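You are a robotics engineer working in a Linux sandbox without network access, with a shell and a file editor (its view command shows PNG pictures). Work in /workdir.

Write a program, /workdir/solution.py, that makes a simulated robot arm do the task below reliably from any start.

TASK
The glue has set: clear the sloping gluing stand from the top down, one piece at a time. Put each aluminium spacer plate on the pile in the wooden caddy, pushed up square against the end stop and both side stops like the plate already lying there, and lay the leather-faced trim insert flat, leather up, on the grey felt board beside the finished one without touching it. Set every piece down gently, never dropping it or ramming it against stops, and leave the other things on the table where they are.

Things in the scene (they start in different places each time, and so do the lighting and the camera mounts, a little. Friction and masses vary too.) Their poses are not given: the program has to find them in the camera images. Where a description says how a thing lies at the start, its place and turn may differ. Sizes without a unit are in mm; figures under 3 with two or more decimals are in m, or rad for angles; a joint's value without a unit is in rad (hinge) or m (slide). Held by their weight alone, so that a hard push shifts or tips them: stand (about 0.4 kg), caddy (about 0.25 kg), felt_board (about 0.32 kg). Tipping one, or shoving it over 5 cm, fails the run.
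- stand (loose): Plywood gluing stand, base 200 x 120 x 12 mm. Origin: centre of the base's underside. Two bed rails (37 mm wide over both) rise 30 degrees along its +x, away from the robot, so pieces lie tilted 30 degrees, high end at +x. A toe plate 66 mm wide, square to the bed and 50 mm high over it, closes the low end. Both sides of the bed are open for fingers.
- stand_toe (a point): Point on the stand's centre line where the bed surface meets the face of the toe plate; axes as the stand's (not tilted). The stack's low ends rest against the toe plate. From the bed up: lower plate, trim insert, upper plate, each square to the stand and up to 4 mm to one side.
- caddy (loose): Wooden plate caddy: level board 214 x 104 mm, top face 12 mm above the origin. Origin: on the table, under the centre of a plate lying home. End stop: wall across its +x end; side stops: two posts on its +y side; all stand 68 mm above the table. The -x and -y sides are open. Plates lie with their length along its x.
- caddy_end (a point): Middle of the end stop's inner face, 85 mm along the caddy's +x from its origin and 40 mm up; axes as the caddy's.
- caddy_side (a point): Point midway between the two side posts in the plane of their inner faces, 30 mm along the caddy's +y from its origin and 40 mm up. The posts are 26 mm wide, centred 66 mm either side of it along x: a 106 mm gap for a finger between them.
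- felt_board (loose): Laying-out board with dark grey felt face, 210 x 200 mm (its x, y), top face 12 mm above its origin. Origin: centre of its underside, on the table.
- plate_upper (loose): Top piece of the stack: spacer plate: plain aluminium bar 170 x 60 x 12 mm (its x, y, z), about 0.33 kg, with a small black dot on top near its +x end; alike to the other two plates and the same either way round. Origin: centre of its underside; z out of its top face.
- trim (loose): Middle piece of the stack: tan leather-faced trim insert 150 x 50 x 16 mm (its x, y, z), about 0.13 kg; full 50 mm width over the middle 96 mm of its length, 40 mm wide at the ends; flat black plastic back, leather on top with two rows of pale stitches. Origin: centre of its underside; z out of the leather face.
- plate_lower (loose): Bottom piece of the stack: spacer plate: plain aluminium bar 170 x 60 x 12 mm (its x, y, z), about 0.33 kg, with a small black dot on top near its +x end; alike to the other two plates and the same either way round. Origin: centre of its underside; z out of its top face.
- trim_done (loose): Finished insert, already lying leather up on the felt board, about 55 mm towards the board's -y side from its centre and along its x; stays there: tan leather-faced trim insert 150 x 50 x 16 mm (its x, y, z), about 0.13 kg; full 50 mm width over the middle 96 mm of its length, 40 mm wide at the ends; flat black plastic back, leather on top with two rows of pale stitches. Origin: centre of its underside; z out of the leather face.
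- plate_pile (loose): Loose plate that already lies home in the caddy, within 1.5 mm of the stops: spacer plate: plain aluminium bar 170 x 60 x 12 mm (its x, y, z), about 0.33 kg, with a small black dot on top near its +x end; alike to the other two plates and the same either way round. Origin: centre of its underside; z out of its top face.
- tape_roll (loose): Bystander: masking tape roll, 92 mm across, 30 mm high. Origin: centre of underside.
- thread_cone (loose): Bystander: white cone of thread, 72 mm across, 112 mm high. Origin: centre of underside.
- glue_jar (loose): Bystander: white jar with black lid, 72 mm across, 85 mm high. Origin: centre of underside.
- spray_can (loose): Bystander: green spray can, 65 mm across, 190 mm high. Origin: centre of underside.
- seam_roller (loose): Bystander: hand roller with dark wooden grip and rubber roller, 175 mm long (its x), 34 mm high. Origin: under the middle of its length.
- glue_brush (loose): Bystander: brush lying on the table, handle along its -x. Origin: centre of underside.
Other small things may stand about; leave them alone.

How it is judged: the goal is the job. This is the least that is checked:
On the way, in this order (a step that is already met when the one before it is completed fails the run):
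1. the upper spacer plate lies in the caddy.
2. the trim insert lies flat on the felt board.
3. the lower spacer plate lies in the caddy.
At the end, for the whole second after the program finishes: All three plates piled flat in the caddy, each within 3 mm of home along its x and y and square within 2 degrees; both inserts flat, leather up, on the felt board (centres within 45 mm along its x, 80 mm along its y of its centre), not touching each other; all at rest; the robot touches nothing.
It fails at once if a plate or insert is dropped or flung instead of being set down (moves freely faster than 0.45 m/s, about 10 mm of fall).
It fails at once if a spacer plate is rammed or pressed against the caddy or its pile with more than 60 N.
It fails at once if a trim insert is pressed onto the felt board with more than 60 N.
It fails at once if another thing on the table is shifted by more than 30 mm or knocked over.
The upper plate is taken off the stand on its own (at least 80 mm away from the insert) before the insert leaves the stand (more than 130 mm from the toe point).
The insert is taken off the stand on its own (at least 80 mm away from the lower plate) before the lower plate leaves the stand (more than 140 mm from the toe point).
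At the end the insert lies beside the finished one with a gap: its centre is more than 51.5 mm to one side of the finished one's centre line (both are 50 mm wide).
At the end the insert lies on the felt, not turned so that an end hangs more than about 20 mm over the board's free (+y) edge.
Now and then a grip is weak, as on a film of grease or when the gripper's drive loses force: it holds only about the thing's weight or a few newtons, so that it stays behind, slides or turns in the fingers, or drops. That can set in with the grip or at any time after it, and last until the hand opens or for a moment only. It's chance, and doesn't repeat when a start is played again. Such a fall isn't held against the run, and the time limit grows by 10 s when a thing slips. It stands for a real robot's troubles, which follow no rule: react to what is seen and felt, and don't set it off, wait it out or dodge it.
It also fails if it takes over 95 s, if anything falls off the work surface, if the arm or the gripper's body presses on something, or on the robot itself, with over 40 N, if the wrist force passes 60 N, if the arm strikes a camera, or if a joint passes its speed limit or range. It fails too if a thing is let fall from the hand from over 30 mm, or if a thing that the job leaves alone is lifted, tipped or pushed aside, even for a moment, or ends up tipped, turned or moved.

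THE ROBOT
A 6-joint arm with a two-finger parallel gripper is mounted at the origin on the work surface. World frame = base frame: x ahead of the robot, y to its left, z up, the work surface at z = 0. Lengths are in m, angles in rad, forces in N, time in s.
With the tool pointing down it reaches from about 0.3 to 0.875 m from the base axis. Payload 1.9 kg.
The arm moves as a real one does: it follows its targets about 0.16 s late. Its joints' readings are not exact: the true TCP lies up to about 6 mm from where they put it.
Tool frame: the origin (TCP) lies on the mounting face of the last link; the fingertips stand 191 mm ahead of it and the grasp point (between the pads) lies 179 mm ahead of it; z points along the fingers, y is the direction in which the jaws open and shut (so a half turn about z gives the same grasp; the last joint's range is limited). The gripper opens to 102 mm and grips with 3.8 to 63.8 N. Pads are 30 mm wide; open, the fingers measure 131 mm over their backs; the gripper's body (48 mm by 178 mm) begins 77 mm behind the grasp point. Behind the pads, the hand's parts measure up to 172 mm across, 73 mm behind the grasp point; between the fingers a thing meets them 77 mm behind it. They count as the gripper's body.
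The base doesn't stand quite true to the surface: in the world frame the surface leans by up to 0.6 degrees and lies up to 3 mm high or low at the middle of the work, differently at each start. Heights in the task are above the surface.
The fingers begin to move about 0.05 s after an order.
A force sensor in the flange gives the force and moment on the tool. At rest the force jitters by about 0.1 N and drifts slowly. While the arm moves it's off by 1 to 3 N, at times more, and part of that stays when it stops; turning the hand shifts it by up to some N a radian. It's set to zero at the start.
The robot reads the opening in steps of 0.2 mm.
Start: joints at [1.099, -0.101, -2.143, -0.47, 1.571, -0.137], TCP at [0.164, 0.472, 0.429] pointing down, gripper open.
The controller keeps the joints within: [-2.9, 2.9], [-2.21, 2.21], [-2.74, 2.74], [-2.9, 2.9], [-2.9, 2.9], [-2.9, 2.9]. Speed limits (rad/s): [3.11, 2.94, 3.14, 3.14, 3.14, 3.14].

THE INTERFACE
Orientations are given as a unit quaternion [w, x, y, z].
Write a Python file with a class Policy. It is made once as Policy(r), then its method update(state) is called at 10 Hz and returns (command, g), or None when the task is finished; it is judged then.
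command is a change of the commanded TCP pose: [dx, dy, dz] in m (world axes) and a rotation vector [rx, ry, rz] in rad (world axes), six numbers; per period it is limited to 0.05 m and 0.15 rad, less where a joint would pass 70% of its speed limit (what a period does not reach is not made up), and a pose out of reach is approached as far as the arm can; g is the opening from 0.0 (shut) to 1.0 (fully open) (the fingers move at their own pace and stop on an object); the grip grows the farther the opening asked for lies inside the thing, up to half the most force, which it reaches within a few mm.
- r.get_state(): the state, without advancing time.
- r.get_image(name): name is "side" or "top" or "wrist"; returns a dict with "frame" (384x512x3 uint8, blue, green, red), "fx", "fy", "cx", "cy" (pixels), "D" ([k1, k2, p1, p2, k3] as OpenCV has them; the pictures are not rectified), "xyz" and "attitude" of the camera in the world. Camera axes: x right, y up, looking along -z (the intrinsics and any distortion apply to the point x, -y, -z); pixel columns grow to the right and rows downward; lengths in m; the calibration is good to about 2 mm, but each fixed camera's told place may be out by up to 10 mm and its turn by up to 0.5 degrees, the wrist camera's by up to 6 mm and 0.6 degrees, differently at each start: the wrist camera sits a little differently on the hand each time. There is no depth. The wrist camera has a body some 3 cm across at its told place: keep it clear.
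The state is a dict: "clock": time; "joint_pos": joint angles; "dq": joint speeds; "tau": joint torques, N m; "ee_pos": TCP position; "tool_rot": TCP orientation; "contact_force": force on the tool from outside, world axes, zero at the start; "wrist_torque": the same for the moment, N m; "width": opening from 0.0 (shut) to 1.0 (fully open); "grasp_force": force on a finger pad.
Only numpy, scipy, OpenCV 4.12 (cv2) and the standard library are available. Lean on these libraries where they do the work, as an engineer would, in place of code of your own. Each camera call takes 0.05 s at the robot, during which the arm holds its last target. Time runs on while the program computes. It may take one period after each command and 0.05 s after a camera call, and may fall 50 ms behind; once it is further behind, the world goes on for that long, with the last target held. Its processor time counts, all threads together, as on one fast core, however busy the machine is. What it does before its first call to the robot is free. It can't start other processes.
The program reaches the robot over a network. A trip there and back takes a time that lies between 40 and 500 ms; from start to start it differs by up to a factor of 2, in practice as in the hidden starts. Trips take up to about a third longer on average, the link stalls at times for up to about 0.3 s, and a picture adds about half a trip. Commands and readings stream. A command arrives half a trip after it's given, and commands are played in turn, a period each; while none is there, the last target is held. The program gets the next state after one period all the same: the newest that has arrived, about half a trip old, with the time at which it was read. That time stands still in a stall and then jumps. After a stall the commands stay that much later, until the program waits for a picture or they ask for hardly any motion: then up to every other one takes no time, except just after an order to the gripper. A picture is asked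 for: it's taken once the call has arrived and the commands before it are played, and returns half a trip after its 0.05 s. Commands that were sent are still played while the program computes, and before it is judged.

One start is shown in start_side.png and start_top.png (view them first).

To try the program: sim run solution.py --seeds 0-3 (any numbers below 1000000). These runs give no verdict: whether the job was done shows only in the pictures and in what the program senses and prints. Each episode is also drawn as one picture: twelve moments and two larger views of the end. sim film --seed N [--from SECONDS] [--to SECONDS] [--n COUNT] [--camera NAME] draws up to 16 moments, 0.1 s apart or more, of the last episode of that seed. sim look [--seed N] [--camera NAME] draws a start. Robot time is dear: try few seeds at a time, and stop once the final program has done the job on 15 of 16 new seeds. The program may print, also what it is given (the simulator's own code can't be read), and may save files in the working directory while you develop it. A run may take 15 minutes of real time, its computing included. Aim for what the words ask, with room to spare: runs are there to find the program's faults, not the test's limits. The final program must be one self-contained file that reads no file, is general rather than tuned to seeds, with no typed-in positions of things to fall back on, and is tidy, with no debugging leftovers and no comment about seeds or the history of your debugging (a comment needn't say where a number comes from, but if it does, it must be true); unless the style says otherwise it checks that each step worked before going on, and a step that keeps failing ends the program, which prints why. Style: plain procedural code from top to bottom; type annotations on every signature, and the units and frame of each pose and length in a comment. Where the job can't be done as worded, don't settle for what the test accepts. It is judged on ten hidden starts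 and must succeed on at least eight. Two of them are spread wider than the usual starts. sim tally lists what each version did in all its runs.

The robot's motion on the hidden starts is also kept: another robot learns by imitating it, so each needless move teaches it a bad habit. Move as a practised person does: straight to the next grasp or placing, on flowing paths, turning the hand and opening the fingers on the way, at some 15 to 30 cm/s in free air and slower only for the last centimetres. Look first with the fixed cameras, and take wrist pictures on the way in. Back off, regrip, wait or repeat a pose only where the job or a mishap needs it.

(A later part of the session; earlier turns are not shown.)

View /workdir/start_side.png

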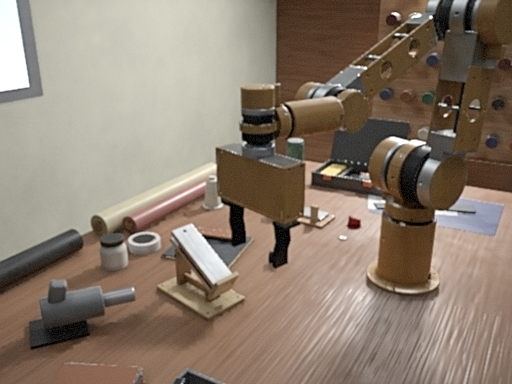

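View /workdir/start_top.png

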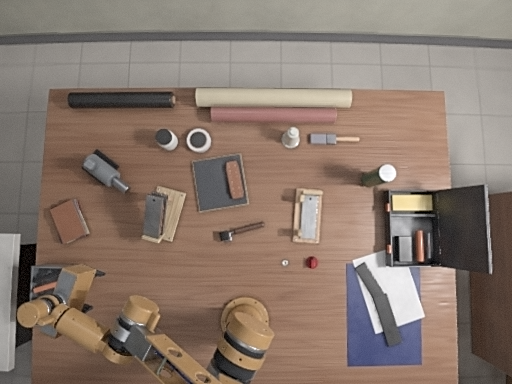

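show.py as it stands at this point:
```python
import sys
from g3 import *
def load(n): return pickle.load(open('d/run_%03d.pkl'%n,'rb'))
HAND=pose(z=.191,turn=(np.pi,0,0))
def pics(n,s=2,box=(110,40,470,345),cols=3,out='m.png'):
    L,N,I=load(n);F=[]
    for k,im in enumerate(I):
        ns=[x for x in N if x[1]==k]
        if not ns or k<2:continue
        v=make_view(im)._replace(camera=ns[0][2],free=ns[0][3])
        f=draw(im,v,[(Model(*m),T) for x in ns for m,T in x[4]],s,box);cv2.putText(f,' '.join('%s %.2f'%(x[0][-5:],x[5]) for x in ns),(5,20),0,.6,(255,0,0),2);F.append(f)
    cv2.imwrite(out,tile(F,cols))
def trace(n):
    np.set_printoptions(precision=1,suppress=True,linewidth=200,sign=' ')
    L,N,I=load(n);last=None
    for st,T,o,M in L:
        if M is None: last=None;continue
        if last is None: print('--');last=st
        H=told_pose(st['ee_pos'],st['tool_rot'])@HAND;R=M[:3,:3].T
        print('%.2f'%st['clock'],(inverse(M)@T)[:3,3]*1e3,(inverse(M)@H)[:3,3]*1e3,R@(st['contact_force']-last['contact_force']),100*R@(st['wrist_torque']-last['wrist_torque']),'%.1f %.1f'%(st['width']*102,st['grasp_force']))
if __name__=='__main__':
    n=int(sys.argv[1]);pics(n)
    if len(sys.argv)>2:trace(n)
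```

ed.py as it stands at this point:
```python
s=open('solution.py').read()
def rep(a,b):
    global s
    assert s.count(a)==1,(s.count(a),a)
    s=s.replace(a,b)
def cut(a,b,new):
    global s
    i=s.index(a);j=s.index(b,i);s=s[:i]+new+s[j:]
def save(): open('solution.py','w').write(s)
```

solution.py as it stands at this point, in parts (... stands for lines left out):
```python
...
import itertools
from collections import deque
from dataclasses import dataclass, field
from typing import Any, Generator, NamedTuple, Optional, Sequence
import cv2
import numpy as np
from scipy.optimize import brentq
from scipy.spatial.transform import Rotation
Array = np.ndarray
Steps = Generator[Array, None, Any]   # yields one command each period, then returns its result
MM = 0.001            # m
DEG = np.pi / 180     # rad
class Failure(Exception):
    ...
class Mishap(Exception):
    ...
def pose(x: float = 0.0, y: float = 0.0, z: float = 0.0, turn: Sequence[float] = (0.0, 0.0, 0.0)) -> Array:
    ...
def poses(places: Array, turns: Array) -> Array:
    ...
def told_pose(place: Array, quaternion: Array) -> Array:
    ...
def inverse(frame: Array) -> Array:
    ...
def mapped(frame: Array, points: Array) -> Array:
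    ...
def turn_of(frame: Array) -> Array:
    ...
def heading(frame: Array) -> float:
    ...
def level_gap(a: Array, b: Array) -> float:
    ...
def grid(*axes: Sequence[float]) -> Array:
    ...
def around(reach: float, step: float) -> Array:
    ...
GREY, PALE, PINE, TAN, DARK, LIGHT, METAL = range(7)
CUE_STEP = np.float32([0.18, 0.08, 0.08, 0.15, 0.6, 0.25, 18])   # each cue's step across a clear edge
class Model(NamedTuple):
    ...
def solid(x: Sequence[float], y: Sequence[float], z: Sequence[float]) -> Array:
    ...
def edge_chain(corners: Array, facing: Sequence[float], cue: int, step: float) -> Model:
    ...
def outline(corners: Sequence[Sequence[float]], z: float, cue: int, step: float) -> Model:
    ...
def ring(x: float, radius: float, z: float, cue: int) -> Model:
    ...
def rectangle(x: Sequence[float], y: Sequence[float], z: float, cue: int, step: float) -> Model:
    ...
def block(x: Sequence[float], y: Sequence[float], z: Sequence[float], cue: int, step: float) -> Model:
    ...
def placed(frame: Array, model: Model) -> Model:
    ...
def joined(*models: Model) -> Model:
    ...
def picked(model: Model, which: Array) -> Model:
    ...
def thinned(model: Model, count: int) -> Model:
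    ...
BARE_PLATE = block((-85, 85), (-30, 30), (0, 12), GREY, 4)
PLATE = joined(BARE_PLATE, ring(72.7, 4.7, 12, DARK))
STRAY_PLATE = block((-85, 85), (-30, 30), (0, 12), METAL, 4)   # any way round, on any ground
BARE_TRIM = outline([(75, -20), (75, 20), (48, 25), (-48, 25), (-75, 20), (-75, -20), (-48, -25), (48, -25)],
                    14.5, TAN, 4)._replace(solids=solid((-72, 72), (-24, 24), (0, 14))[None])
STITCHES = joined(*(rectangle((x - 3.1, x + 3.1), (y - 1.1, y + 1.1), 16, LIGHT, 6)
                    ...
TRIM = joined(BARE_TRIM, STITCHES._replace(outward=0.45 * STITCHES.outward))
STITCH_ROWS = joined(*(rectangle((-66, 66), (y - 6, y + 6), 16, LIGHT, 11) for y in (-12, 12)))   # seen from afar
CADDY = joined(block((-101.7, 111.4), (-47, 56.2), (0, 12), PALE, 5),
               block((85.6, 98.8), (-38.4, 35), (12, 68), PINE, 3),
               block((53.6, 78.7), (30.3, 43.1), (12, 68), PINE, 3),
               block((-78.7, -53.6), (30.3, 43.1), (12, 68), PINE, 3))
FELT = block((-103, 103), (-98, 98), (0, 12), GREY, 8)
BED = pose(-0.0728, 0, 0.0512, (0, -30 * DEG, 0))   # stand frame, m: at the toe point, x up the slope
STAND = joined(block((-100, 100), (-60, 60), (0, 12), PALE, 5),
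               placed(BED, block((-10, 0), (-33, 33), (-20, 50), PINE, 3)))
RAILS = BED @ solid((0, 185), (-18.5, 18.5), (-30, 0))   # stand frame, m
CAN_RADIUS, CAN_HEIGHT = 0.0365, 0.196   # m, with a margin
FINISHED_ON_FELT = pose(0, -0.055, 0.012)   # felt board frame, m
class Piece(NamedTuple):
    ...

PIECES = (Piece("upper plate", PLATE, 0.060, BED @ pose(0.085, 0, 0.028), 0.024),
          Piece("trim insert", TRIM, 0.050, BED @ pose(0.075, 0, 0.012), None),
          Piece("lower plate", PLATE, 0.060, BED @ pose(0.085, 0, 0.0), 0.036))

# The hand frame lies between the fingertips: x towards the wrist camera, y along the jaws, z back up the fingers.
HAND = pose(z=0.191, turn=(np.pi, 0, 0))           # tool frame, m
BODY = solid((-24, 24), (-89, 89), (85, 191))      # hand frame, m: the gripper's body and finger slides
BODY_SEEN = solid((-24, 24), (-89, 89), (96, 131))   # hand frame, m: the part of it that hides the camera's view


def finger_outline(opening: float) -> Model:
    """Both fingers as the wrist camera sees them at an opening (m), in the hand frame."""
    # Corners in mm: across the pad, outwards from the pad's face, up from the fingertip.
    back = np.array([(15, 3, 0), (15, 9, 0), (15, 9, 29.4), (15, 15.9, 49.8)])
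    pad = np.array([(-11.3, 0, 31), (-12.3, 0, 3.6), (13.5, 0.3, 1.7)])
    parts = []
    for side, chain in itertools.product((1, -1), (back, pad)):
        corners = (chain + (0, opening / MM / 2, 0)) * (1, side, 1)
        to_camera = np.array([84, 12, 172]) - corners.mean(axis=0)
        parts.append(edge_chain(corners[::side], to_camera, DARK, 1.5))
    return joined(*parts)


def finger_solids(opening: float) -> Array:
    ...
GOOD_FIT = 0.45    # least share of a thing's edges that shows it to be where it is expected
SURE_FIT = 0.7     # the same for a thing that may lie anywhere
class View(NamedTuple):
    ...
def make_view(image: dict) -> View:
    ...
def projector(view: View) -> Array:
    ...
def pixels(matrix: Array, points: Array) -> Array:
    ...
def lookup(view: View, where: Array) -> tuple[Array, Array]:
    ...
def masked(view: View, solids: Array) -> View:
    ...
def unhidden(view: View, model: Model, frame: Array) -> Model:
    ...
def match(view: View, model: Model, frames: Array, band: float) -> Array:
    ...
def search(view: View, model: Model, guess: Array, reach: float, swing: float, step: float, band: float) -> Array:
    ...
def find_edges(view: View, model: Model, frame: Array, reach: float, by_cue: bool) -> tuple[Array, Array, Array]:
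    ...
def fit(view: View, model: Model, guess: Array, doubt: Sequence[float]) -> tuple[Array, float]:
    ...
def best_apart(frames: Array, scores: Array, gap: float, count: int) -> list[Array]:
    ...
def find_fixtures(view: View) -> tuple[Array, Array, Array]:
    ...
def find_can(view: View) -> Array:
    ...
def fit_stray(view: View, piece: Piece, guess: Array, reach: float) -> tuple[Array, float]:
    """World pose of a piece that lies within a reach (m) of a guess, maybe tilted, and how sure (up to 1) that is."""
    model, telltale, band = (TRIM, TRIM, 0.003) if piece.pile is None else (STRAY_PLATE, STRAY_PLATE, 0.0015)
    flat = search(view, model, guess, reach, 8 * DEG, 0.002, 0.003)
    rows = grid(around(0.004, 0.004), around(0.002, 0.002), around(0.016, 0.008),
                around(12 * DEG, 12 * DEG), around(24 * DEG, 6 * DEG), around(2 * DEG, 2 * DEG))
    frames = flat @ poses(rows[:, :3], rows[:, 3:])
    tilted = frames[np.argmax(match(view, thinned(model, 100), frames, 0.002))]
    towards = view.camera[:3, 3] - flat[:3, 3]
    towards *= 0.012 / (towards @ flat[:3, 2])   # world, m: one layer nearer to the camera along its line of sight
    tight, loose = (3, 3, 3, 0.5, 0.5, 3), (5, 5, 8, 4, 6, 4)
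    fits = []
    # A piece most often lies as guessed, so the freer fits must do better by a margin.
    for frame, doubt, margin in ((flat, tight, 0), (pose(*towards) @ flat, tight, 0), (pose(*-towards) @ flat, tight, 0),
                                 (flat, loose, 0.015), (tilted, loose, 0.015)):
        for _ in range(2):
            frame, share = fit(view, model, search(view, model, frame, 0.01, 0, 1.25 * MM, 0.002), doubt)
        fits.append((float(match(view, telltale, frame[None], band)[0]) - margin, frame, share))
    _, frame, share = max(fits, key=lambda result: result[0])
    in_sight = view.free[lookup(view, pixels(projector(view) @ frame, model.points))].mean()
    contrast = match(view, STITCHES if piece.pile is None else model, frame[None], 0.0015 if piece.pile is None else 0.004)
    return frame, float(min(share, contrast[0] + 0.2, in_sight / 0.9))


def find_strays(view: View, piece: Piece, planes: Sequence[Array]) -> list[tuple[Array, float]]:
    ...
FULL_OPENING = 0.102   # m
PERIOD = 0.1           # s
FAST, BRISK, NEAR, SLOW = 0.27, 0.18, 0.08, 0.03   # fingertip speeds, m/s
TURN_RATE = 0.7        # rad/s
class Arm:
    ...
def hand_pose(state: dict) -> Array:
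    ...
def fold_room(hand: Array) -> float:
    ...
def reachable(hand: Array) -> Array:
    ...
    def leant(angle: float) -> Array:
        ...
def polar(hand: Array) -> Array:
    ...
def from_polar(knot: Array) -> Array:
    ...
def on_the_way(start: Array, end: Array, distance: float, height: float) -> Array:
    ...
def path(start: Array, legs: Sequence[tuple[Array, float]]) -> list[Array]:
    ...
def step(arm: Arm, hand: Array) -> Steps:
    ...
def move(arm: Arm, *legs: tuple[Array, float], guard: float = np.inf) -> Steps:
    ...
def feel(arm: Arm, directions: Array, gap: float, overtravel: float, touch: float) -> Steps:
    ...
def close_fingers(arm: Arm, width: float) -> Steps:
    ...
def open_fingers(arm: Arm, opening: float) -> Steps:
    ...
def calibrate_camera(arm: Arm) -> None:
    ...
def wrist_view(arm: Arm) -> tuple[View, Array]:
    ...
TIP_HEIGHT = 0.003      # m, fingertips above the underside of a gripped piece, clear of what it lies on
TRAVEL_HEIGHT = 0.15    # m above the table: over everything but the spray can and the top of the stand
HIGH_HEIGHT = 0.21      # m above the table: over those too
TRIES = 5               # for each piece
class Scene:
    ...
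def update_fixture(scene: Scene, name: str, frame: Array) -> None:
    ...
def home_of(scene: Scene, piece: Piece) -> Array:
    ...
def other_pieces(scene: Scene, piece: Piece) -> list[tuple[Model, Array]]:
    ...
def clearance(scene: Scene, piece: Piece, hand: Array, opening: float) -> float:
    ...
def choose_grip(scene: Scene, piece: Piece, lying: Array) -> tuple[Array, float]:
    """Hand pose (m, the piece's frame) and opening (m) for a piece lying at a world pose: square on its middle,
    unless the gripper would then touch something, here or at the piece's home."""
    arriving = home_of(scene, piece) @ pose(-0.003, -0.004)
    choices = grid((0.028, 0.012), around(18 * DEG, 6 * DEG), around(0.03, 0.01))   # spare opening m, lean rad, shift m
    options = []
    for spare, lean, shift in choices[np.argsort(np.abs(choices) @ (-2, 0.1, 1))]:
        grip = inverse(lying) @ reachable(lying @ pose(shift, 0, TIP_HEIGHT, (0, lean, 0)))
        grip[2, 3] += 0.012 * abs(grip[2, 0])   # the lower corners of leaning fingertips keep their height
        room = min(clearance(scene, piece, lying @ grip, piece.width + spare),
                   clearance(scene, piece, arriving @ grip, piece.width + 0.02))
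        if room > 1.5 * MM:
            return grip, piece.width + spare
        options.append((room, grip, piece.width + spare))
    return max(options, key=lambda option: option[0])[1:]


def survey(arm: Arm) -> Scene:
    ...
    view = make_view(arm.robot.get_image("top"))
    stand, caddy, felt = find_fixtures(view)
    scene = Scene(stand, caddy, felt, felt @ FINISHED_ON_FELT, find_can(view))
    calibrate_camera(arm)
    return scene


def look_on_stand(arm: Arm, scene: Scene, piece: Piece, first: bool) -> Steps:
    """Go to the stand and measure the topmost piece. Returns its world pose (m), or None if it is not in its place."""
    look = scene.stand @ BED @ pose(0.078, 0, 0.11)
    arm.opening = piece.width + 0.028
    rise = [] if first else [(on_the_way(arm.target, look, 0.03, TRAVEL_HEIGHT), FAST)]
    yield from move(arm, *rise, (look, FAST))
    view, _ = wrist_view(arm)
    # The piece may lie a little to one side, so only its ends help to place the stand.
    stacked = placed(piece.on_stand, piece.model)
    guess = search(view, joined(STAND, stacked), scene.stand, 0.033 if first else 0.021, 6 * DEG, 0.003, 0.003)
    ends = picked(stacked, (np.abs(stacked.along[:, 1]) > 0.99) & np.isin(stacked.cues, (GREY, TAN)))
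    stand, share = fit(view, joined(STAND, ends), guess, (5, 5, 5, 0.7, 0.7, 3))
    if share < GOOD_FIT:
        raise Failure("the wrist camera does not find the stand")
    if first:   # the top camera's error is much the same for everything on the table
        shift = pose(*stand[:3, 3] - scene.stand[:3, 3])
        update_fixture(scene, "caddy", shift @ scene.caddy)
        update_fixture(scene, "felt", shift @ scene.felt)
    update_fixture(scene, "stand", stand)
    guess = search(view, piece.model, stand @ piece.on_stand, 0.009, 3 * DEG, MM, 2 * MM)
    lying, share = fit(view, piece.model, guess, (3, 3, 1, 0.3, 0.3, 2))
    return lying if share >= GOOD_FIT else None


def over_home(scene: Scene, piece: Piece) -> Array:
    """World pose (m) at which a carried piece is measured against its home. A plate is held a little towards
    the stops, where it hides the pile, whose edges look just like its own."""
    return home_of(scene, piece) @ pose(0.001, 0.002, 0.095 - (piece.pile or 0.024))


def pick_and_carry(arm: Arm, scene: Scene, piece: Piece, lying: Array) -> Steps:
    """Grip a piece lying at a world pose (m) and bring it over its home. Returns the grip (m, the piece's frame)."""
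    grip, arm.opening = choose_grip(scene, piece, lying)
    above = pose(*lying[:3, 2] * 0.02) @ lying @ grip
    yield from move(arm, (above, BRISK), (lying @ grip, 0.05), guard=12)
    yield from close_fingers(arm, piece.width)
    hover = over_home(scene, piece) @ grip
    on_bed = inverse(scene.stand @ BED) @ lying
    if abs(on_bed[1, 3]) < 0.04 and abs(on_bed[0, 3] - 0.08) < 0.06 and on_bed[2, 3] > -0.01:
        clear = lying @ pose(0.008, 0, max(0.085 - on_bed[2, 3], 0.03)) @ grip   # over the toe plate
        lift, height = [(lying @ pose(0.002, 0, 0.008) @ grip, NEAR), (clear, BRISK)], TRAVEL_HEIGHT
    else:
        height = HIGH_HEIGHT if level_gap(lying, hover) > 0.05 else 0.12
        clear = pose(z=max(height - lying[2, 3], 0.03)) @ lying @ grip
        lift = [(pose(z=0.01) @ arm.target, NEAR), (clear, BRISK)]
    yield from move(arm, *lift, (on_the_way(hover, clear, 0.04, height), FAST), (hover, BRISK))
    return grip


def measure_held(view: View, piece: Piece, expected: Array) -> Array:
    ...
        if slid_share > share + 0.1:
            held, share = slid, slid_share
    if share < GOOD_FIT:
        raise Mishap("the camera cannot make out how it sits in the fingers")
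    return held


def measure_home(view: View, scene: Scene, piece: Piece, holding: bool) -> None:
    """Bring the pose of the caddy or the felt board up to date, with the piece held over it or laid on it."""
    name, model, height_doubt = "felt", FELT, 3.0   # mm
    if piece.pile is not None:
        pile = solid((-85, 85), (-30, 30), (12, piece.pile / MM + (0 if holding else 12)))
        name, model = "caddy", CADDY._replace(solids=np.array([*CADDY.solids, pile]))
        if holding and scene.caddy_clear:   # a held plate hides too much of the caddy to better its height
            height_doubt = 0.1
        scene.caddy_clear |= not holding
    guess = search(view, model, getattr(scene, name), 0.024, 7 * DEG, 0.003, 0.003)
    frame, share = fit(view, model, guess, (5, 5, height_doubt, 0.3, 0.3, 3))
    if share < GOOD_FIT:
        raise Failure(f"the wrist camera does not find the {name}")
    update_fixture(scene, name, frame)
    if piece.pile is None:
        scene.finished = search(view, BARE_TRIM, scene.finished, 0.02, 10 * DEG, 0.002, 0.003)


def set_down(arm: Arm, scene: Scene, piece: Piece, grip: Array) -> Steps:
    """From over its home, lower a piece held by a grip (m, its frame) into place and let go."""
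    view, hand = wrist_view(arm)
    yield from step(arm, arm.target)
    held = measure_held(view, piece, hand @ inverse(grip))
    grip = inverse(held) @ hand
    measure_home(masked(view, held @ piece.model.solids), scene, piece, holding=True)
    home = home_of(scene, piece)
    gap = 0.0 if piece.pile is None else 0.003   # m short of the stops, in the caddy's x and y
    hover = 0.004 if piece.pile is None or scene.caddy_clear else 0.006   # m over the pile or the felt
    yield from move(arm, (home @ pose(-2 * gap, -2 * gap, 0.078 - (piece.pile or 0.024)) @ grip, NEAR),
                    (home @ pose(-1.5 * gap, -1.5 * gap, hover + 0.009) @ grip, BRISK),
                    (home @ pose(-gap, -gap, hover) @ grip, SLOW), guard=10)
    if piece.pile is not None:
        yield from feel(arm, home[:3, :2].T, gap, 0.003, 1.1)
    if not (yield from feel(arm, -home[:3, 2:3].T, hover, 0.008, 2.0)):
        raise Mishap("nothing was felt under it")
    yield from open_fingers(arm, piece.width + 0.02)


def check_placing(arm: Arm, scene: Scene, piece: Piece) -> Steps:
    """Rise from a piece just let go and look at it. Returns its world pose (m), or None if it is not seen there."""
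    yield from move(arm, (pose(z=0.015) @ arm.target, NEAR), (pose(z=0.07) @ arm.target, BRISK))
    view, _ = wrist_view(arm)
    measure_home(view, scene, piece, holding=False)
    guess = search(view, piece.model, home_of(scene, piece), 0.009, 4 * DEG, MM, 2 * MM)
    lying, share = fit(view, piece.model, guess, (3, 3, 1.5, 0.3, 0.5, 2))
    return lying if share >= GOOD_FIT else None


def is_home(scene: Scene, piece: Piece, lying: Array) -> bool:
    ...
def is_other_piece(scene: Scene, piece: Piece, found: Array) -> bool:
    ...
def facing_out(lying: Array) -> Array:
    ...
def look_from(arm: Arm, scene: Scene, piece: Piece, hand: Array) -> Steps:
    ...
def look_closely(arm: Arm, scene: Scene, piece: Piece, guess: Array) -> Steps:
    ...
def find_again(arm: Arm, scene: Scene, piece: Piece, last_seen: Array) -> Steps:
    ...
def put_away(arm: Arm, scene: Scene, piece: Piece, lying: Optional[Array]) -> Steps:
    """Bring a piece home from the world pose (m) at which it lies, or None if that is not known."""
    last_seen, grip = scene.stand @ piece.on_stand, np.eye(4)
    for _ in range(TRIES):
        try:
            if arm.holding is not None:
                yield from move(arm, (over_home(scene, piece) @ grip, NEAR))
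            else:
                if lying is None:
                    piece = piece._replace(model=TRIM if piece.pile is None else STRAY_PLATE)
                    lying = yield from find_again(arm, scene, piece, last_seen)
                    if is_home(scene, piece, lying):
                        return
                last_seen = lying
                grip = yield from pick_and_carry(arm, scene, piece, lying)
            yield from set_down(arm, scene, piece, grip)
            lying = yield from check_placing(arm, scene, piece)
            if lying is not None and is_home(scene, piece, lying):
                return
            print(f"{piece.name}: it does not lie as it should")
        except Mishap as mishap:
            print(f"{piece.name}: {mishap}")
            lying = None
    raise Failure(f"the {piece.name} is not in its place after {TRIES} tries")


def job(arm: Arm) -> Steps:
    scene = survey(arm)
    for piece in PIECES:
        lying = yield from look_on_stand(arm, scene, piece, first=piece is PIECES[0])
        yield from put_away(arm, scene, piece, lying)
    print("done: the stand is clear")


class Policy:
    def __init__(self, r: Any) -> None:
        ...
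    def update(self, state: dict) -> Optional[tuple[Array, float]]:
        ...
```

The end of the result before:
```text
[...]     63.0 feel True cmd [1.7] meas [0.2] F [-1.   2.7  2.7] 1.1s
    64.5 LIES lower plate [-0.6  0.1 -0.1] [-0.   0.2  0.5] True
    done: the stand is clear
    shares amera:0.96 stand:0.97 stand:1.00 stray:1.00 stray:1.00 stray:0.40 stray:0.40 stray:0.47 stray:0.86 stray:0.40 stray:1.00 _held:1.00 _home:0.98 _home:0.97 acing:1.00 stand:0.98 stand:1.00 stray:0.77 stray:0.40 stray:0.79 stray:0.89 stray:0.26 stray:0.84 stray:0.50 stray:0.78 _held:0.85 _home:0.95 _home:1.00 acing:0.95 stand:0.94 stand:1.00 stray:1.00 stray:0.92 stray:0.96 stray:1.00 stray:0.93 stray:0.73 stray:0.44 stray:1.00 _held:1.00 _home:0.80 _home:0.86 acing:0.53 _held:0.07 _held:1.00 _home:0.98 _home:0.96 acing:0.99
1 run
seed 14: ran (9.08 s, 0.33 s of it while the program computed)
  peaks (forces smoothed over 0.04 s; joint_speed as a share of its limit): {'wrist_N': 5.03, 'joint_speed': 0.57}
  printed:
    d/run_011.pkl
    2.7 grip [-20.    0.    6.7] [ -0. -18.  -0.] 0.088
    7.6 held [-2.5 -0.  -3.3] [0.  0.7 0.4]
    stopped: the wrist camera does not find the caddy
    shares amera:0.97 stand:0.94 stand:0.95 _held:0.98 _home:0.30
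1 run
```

```bash
cd /workdir; python3 -c "
from show import *
L,N,I=load(10);F=[]
for k in range(len(I)):
  ns=[x for x in N if x[1]==k and (x[0]=='stray' or k in(15,16))]
  if ns:
    v=make_view(I[k])._replace(camera=ns[0][2],free=ns[0][3]);F.append(draw(I[k],v,[(Model(*x[4][0][0]),x[4][0][1]) for x in ns if x[5]>.5],1))
L,N,I=load(11);F.append(I[-1]['frame'])
cv2.imwrite('m.png',tile(F,3))
SC=pickle.load(open('d/run_010.pkl.sc','rb'))[0]
for j in (3,5):
  sc,name,l,k=SC[j];sc=Scene(**sc);P=[p for p in PIECES if p.name==name][0];print(name,(inverse(sc.stand)@l)[:3,3],(inverse(sc.caddy)@l)[:3,3],(inverse(sc.felt)@l)[:3,3])
  print([[round(clearance(sc,P,l@pose(x,0,.003),P.width+o)*1e3,1) for x in (-.05,-.03,0,.03,.05)] for o in (.028,.012,.006)])
"
```

View /workdir/m.png

```text
trim insert [-0.0425 -0.1298  0.0014] [-0.0468  0.4254  0.0041] [-0.0013  0.1339  0.0025]
[[-5.4, -5.4, -5.5, -5.5, -3.5], [-5.4, -5.4, -5.4, 0.1, 4.4], [-5.4, -5.4, -3.4, 3.0, 7.3]]
lower plate [-0.091  -0.4594  0.0009] [0.0132 0.0976 0.0016] [ 0.0374 -0.1911 -0.0004]
[[-4.8, -4.7, -4.6, -4.4, -4.3], [-4.8, -4.7, -4.6, -1.3, 1.3], [-4.8, -4.7, -2.2, 1.7, 4.3]]
```

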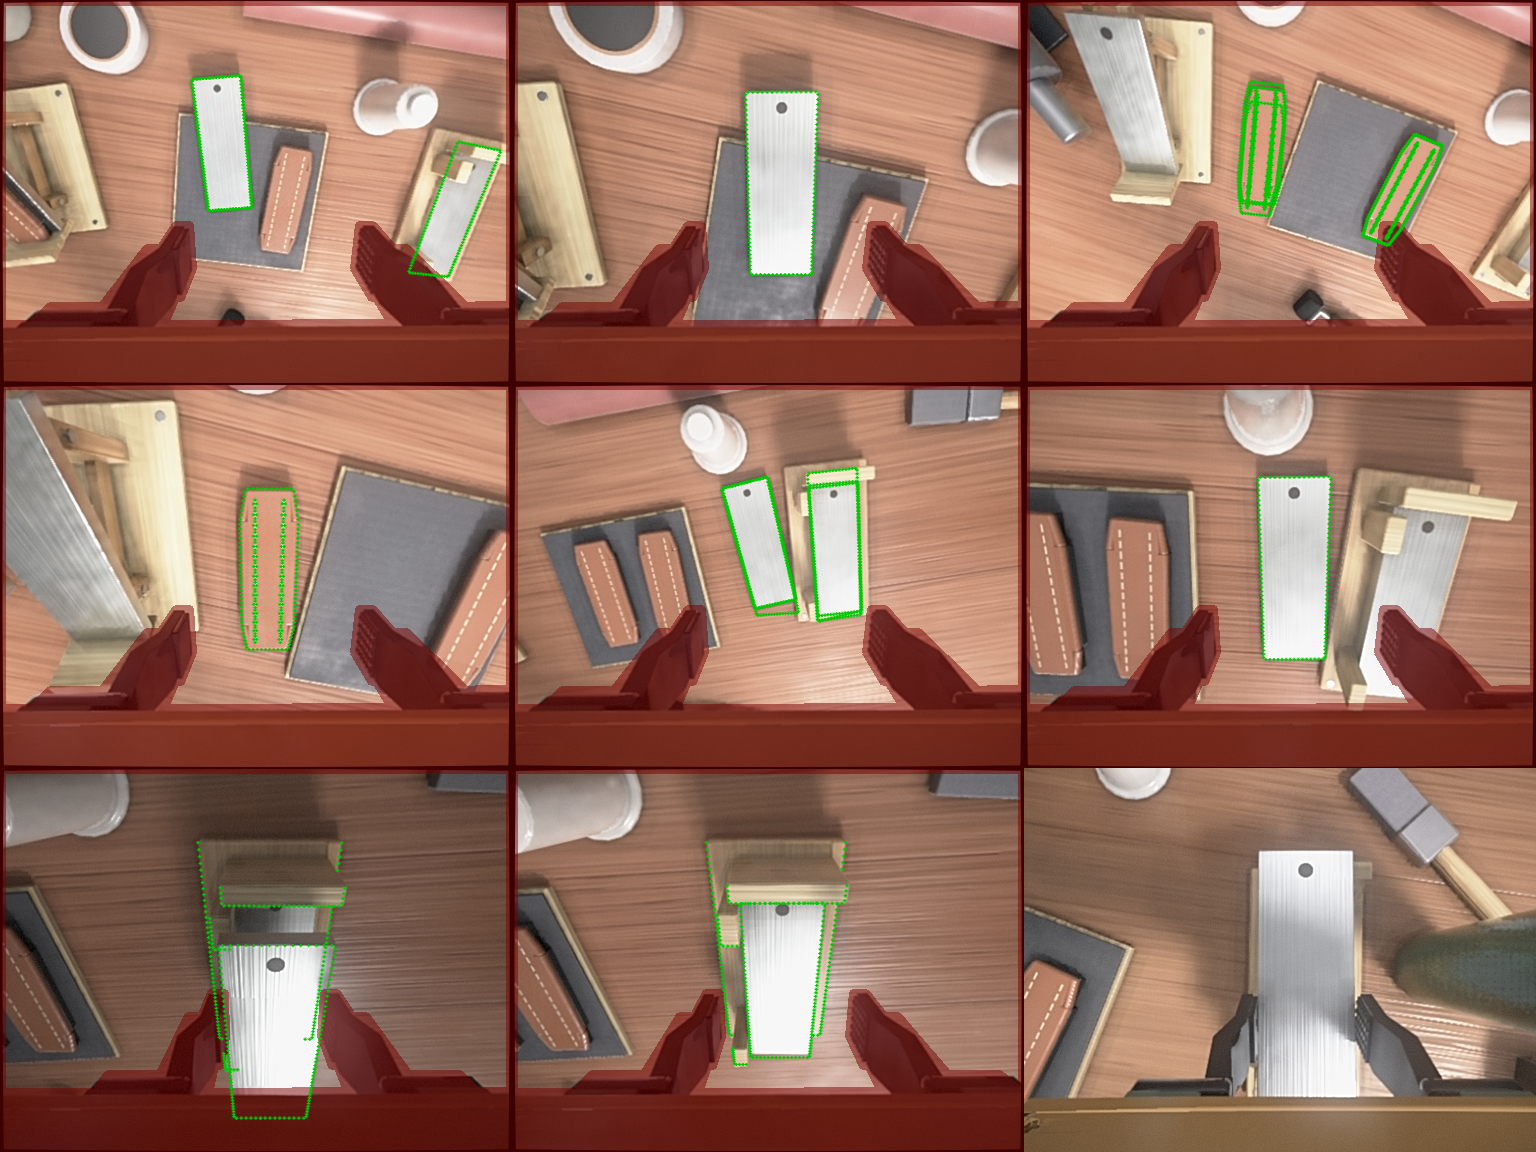

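```bash
cd /workdir; python3 - <<'E'
from ed import *
cut("def over_home(","def pick_and_carry",'''def over_home(scene: Scene, piece: Piece, grip: Array) -> Array:
    """World hand pose (m) at which a piece, held by a grip (m, its frame), is measured against its home.
    A plate is held where it hides the pile, whose edges look just like its own, but not the end stop."""
    camera_aft = 0.085 - mapped(grip, WRIST_CAMERA)[0]   # m, behind a plate's far end
    return home_of(scene, piece) @ pose(0.001 - 0.4 * camera_aft, 0.002, 0.095 - (piece.pile or 0.024)) @ grip


''')
rep("hover = over_home(scene, piece) @ grip","hover = over_home(scene, piece, grip)")
rep("(over_home(scene, piece) @ grip, NEAR)","(over_home(scene, piece, grip), NEAR)")
rep("BODY = solid(","WRIST_CAMERA = np.array([0.085, 0.012, 0.172])     # hand frame, m: about where it sits\nBODY = solid(")
rep("np.array([84, 12, 172]) - corners","WRIST_CAMERA / MM - corners")
rep("""    guess = search(view, piece.model, home_of(scene, piece), 0.009""","""    view = masked(view, scene.caddy @ CADDY.solids[1:])   # the stops
    guess = search(view, piece.model, home_of(scene, piece), 0.009""")
rep("grid((0.028, 0.012), around","grid((0.028, 0.014, 0.007), around")
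rep("    model, telltale, band = (TRIM, TRIM, 0.003) if piece.pile is None else (STRAY_PLATE, STRAY_PLATE, 0.0015)\n",
"""    # The model, the part that must stand out from its ground, and the bands (m) for ranking fits and for that contrast.
    model, telltale, fine, wide = ((TRIM, STITCHES, 0.003, 0.0012) if piece.pile is None else
                                   (STRAY_PLATE, STRAY_PLATE, 0.0015, 0.004))
""")
rep("match(view, telltale, frame[None], band)","match(view, model, frame[None], fine)")
rep("match(view, STITCHES if piece.pile is None else model, frame[None], 0.0015 if piece.pile is None else 0.004)","match(view, telltale, frame[None], wide)")
save()
E
python3 -c "
from show import *
L,N,I=load(10)
for x in N:
  m,T=x[4][0];m=Model(*m)
  if x[0]=='stray' and len(m.points)==len(TRIM.points):
    v=make_view(I[x[1]])._replace(camera=x[2],free=x[3]);print(x[1],round(x[5],2),T[:3,3],round(fit(v,TRIM,T,(1,1,1,1,1,1))[1],2),[round(float(match(v,STITCHES,T[None],b)[0]),2) for b in (.001,.0012,.0015)])
"
cat solution.py hooks.py > dev.py; sim run dev.py --seeds 14,88,20,21 | grep -v drawn
```

```text
8 0.77 [0.5437 0.243  0.0064] 0.79 [0.54, 0.59, 0.62]
8 0.4 [ 0.537   0.0184 -0.0077] 0.41 [0.22, 0.26, 0.29]
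8 0.79 [0.569  0.0554 0.0204] 1.0 [0.51, 0.57, 0.59]
8 0.89 [0.5612 0.2468 0.0058] 0.92 [0.64, 0.69, 0.72]
8 0.26 [0.5675 0.069  0.0453] 0.62 [0.02, 0.04, 0.06]
8 0.84 [0.5679 0.0513 0.0123] 1.0 [0.55, 0.6, 0.64]
8 0.5 [0.5671 0.2479 0.0375] 0.7 [0.24, 0.28, 0.3]
9 0.78 [0.5615 0.2467 0.0032] 0.77 [0.88, 0.9, 0.9]
seed 14: ran (36.58 s, 0.86 s of it while the program computed)
  peaks (forces smoothed over 0.04 s; joint_speed as a share of its limit): {'wrist_N': 9.16, 'joint_speed': 0.56}
  printed:
    d/run_013.pkl
    2.7 grip [-20.   -0.    6.7] [ -0. -18.  -0.] 0.088
    7.7 held [-2.2  0.1 -4.2] [0.  0.6 0.2]
    10.1 feel True cmd [-0.1  2. ] meas [0.6 0.6] F [-0.1 -1.2  0.5] 1.2s
    12.0 feel True cmd [4.2] meas [1.9] F [-1.7  2.1  4.1] 1.9s
    13.5 LIES upper plate [ 0.1  0.1 -1. ] [-0.  -0.   0.2] True
    20.7 held [-1.1  0.  -0.8] [ 0.  -0.2  0.1]
    22.8 feel True cmd [1.4] meas [-0.6] F [-0.4 -0.1  2.8] 1.0s
    24.1 LIES trim insert [0.7 2.1 0.8] [ 0.  -0.1  0. ] True
    25.9 grip [-20.   -0.    6.7] [ -0. -18.  -0.] 0.088
    31.3 held [-4.  -0.2 -0.8] [ 0.   0.1 -0.4]
    33.1 feel True cmd [-2.  -0.1] meas [-1.1 -1.9] F [-1.7 -1.4  0.1] 0.5s
    33.7 feel True cmd [-0.] meas [-2.3] F [1.2 1.3 4.9] 0.6s
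    35.2 LIES lower plate [-0.1  0.3 -1.1] [-0.   0.1  0.2] True
    done: the stand is clear
    shares amera:0.98 stand:0.94 stand:0.95 _held:1.00 _home:0.94 _home:0.90 acing:1.00 stand:0.94 stand:0.98 _held:1.00 _home:0.96 _home:1.00 acing:0.97 stand:0.98 stand:0.99 _held:0.95 _home:0.90 _home:0.98 acing:0.98
seed 88: ran (35.63 s, 0.64 s of it while the program computed)
  peaks (forces smoothed over 0.04 s; joint_speed as a share of its limit): {'wrist_N': 8.91, 'joint_speed': 0.42}
  printed:
    d/run_012.pkl
    7.8 held [-0.6 -0.  -1.3] [-0.   0.1  0.2]
    10.1 feel True cmd [0.9 2. ] meas [1.3 1. ] F [-1.2 -1.2 -0.5] 1.1s
    11.2 feel True cmd [1.4] meas [-0.3] F [0.5 0.2 5.2] 1.1s
    12.4 LIES upper plate [-0.1  0.2 -0.9] [ 0.  -0.2 -0.1] True
    19.2 held [-0.3  0.  -0.8] [0.  0.1 0. ]
    21.4 feel True cmd [1.7] meas [0.2] F [-1.1  0.4  2.9] 1.1s
    22.7 LIES trim insert [ 0.3  0.1 -0.8] [ 0.  -0.1  0.1] True
    29.5 held [-0.9 -0.  -2.3] [ 0.   0.1 -0.1]
    31.3 feel True cmd [0.9 0.6] meas [ 0.3 -0.5] F [-2.6 -0.8  0.9] 0.8s
    32.8 feel True cmd [2.1] meas [0.3] F [-2.4  1.6  4.6] 1.4s
    34.2 LIES lower plate [-0.2  0.1 -0.7] [ 0.  -0.2 -0.1] True
    done: the stand is clear
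    shares amera:0.92 stand:0.90 stand:0.97 _held:1.00 _home:0.80 _home:0.92 acing:1.00 stand:0.91 stand:0.99 _held:1.00 _home:1.00 _home:1.00 acing:0.92 stand:0.94 stand:0.92 _held:1.00 _home:0.91 _home:0.89 acing:1.00
seed 20: ran (36.43 s, 0.46 s of it while the program computed)
  peaks (forces smoothed over 0.04 s; joint_speed as a share of its limit): {'wrist_N': 15.47, 'joint_speed': 0.41}
  printed:
    d/run_014.pkl
    8.0 held [ 0.  -0.  -0.5] [ 0.  -0.4 -0.2]
    10.8 feel False cmd [3.  1.3] meas [3.1 1.5] F [-1.1 -0.3 -0.1] 1.8s
    11.4 feel True cmd [-0.7] meas [-4.1] F [-2.2  1.8  8.5] 0.5s
    12.9 LIES upper plate [ 0.2 -0.4 -1.6] [-0.  -0.3  0. ] True
    19.3 held [ 0.  -0.  -0.4] [ 0. -0.  0.]
    21.6 feel True cmd [2.1] meas [0.6] F [-0.7 -0.1  2.2] 1.2s
    23.0 LIES trim insert [ 0.   0.9 -0.1] [0.  0.  0.1] True
    29.8 held [ 0.1 -0.2 -1. ] [ 0.  -0.1 -0. ]
    32.2 feel True cmd [2.7 0.6] meas [1.3 0.9] F [-2.1 -1.6  0.8] 1.3s
    33.4 feel True cmd [2.1] meas [0.6] F [-2.6  3.2  3.3] 1.2s
    35.0 LIES lower plate [ 0.2 -0.5 -1.3] [-0.  -0.3  0.1] True
    done: the stand is clear
    shares amera:0.93 stand:0.98 stand:0.92 _held:1.00 _home:0.78 _home:0.83 acing:1.00 stand:0.98 stand:1.00 _held:1.00 _home:0.96 _home:1.00 acing:0.99 stand:0.94 stand:0.95 _held:1.00 _home:0.93 _home:0.93 acing:1.00
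seed 21: ran (37.59 s, 0.62 s of it while the program computed)
  peaks (forces smoothed over 0.04 s; joint_speed as a share of its limit): {'wrist_N': 10.37, 'joint_speed': 0.29}
  printed:
    d/run_015.pkl
    8.4 held [-0.6 -0.  -0.7] [-0.   0.   0.2]
    11.2 feel True cmd [0.9 3. ] meas [1.2 1.9] F [-0.9 -1.  -0. ] 1.6s
    12.4 feel True cmd [1.8] meas [-0.] F [-1.4 -0.2  6.6] 1.2s
    13.9 LIES upper plate [-0.3  1.1 -0. ] [-0.  -0.2  0.2] True
    21.2 held [-0.8  0.  -0.4] [ 0.  -0.1  0. ]
    23.5 feel True cmd [2.1] meas [0.9] F [-0.1 -0.2  2.5] 1.2s
    24.8 LIES trim insert [ 0.4 -0.  -0.8] [ 0. -0.  0.] True
    32.4 held [-0.8 -0.1 -1.6] [0.  0.2 0. ]
    34.3 feel True cmd [-0.1  0.9] meas [-0.1  0. ] F [-2.5 -0.9  0.3] 0.8s
    34.9 feel True cmd [-0.] meas [-1.1] F [-0.2  0.2  2.3] 0.6s
    36.2 LIES lower plate [-0.2  0.4 -0.1] [-0.1 -0.3  0.1] True
    done: the stand is clear
    shares amera:0.93 stand:0.96 stand:0.92 _held:1.00 _home:0.72 _home:0.85 acing:0.99 stand:0.96 stand:0.99 _held:0.99 _home:1.00 _home:0.86 acing:1.00 stand:1.00 stand:0.99 _held:1.00 _home:0.78 _home:0.87 acing:0.99
4 run
```

```bash
cd /workdir; cat > c1.py <<'E'
from show import *
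np.set_printoptions(precision=1)
F=[]
for n in map(int,sys.argv[1:]):
  L,N,I=load(n)
  H=[x for x in N if x[0] in('measured','measure_home')];S=[x for x in N if x[0]=='look_on_stand'][0][4][0][1];P=[x for x in N if x[0]=='check_placing'][0][4][0][1]
  a,b=H[0][4][0][1],H[1][4][0][1];tr=P[2,3]-.024
  ext=S[2,3]-(S[:2,2]@(a[:2,3]-S[:2,3]))/S[2,2]
  x=H[0];v=make_view(I[x[1]])._replace(camera=x[2],free=x[3]);M=CADDY._replace(solids=x[4][0][0][4])
  g=pose(*a[:2,3],S[2,3],(0,0,heading(a)));o=[]
  for dz in (3,1.5,.7):
    T,q=fit(v,M,search(v,M,g,.024,7*DEG,.003,.003),(5,5,dz,.3,.3,3));o.append((T[2,3]-tr)*1e3)
  print(n,'est %.1f stand %.1f extrap %.1f clear %.1f'%((a[2,3]-tr)*1e3,(S[2,3]-tr)*1e3,(ext-tr)*1e3,(b[2,3]-tr)*1e3),np.array(o),'xy',(inverse(b)@a)[:2,3]*1e3,round(x[5],2),'hand in caddy',(inverse(b)@x[2])[:3,3]*1e3)
  f=draw(I[x[1]],v,[(M,a)],3,(190,50,370,250));cv2.putText(f,'%d %.1f'%(n,(a[2,3]-tr)*1e3),(5,20),0,.7,(255,0,0),2);F.append(f)
cv2.imwrite('m.png',tile(F[-8:],4))
E
python3 c1.py 2 3 4 5 6 9 10 12 13 14 15
```

View /workdir/m.png

```text
2 est -0.1 stand -0.3 extrap -0.7 clear 1.3 [-1.7 -0.9 -0.5] xy [-1.4 -2.2] 0.62 hand in caddy [ 81.8   5.8 277.1]
3 est 0.1 stand -1.5 extrap -0.2 clear 1.0 [-0.4 -1.  -1.4] xy [-1.9 -1.8] 0.88 hand in caddy [ 93.8  10.1 269.1]
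4 est -0.2 stand 0.7 extrap 2.5 clear 0.4 [0.4 0.5 0.6] xy [-1.2 -1.3] 0.9 hand in caddy [ 89.9  20.4 271.6]
5 est 1.9 stand 1.3 extrap -1.5 clear 1.9 [1.6 1.4 1.3] xy [-1.1 -1.2] 0.77 hand in caddy [ 86.6  18.5 269.1]
6 est -2.8 stand -3.7 extrap -5.6 clear 1.4 [-3.2 -3.6 -3.7] xy [-1.1 -0.2] 0.89 hand in caddy [ 59.4  14.  280.3]
9 est 2.9 stand 3.4 extrap 6.2 clear 1.0 [3.3 3.3 3.3] xy [-1.8 -3.1] 0.89 hand in caddy [ 85.7   9.6 270. ]
10 est 0.6 stand 0.2 extrap 1.9 clear -0.0 [0.5 0.4 0.2] xy [-1.4 -1. ] 0.98 hand in caddy [ 89.4  18.5 272.4]
12 est -0.1 stand 0.6 extrap -1.4 clear 0.9 [-0.2  0.1  0.5] xy [-1.4 -1.9] 0.8 hand in caddy [ 83.2  19.7 270.1]
13 est 1.8 stand -1.1 extrap -2.3 clear 1.0 [ 1.9  0.6 -0.5] xy [-1.8 -2. ] 0.94 hand in caddy [-12.6  20.8 290.8]
14 est -2.7 stand -2.6 extrap -3.0 clear 1.6 [-2.1 -2.5 -2.6] xy [-3.9 -0.1] 0.78 hand in caddy [ 83.2  15.7 266.3]
15 est 0.1 stand 0.6 extrap -2.1 clear 0.0 [0.3 0.4 0.5] xy [-2.2 -2. ] 0.72 hand in caddy [ 75.5  13.8 272.5]
```

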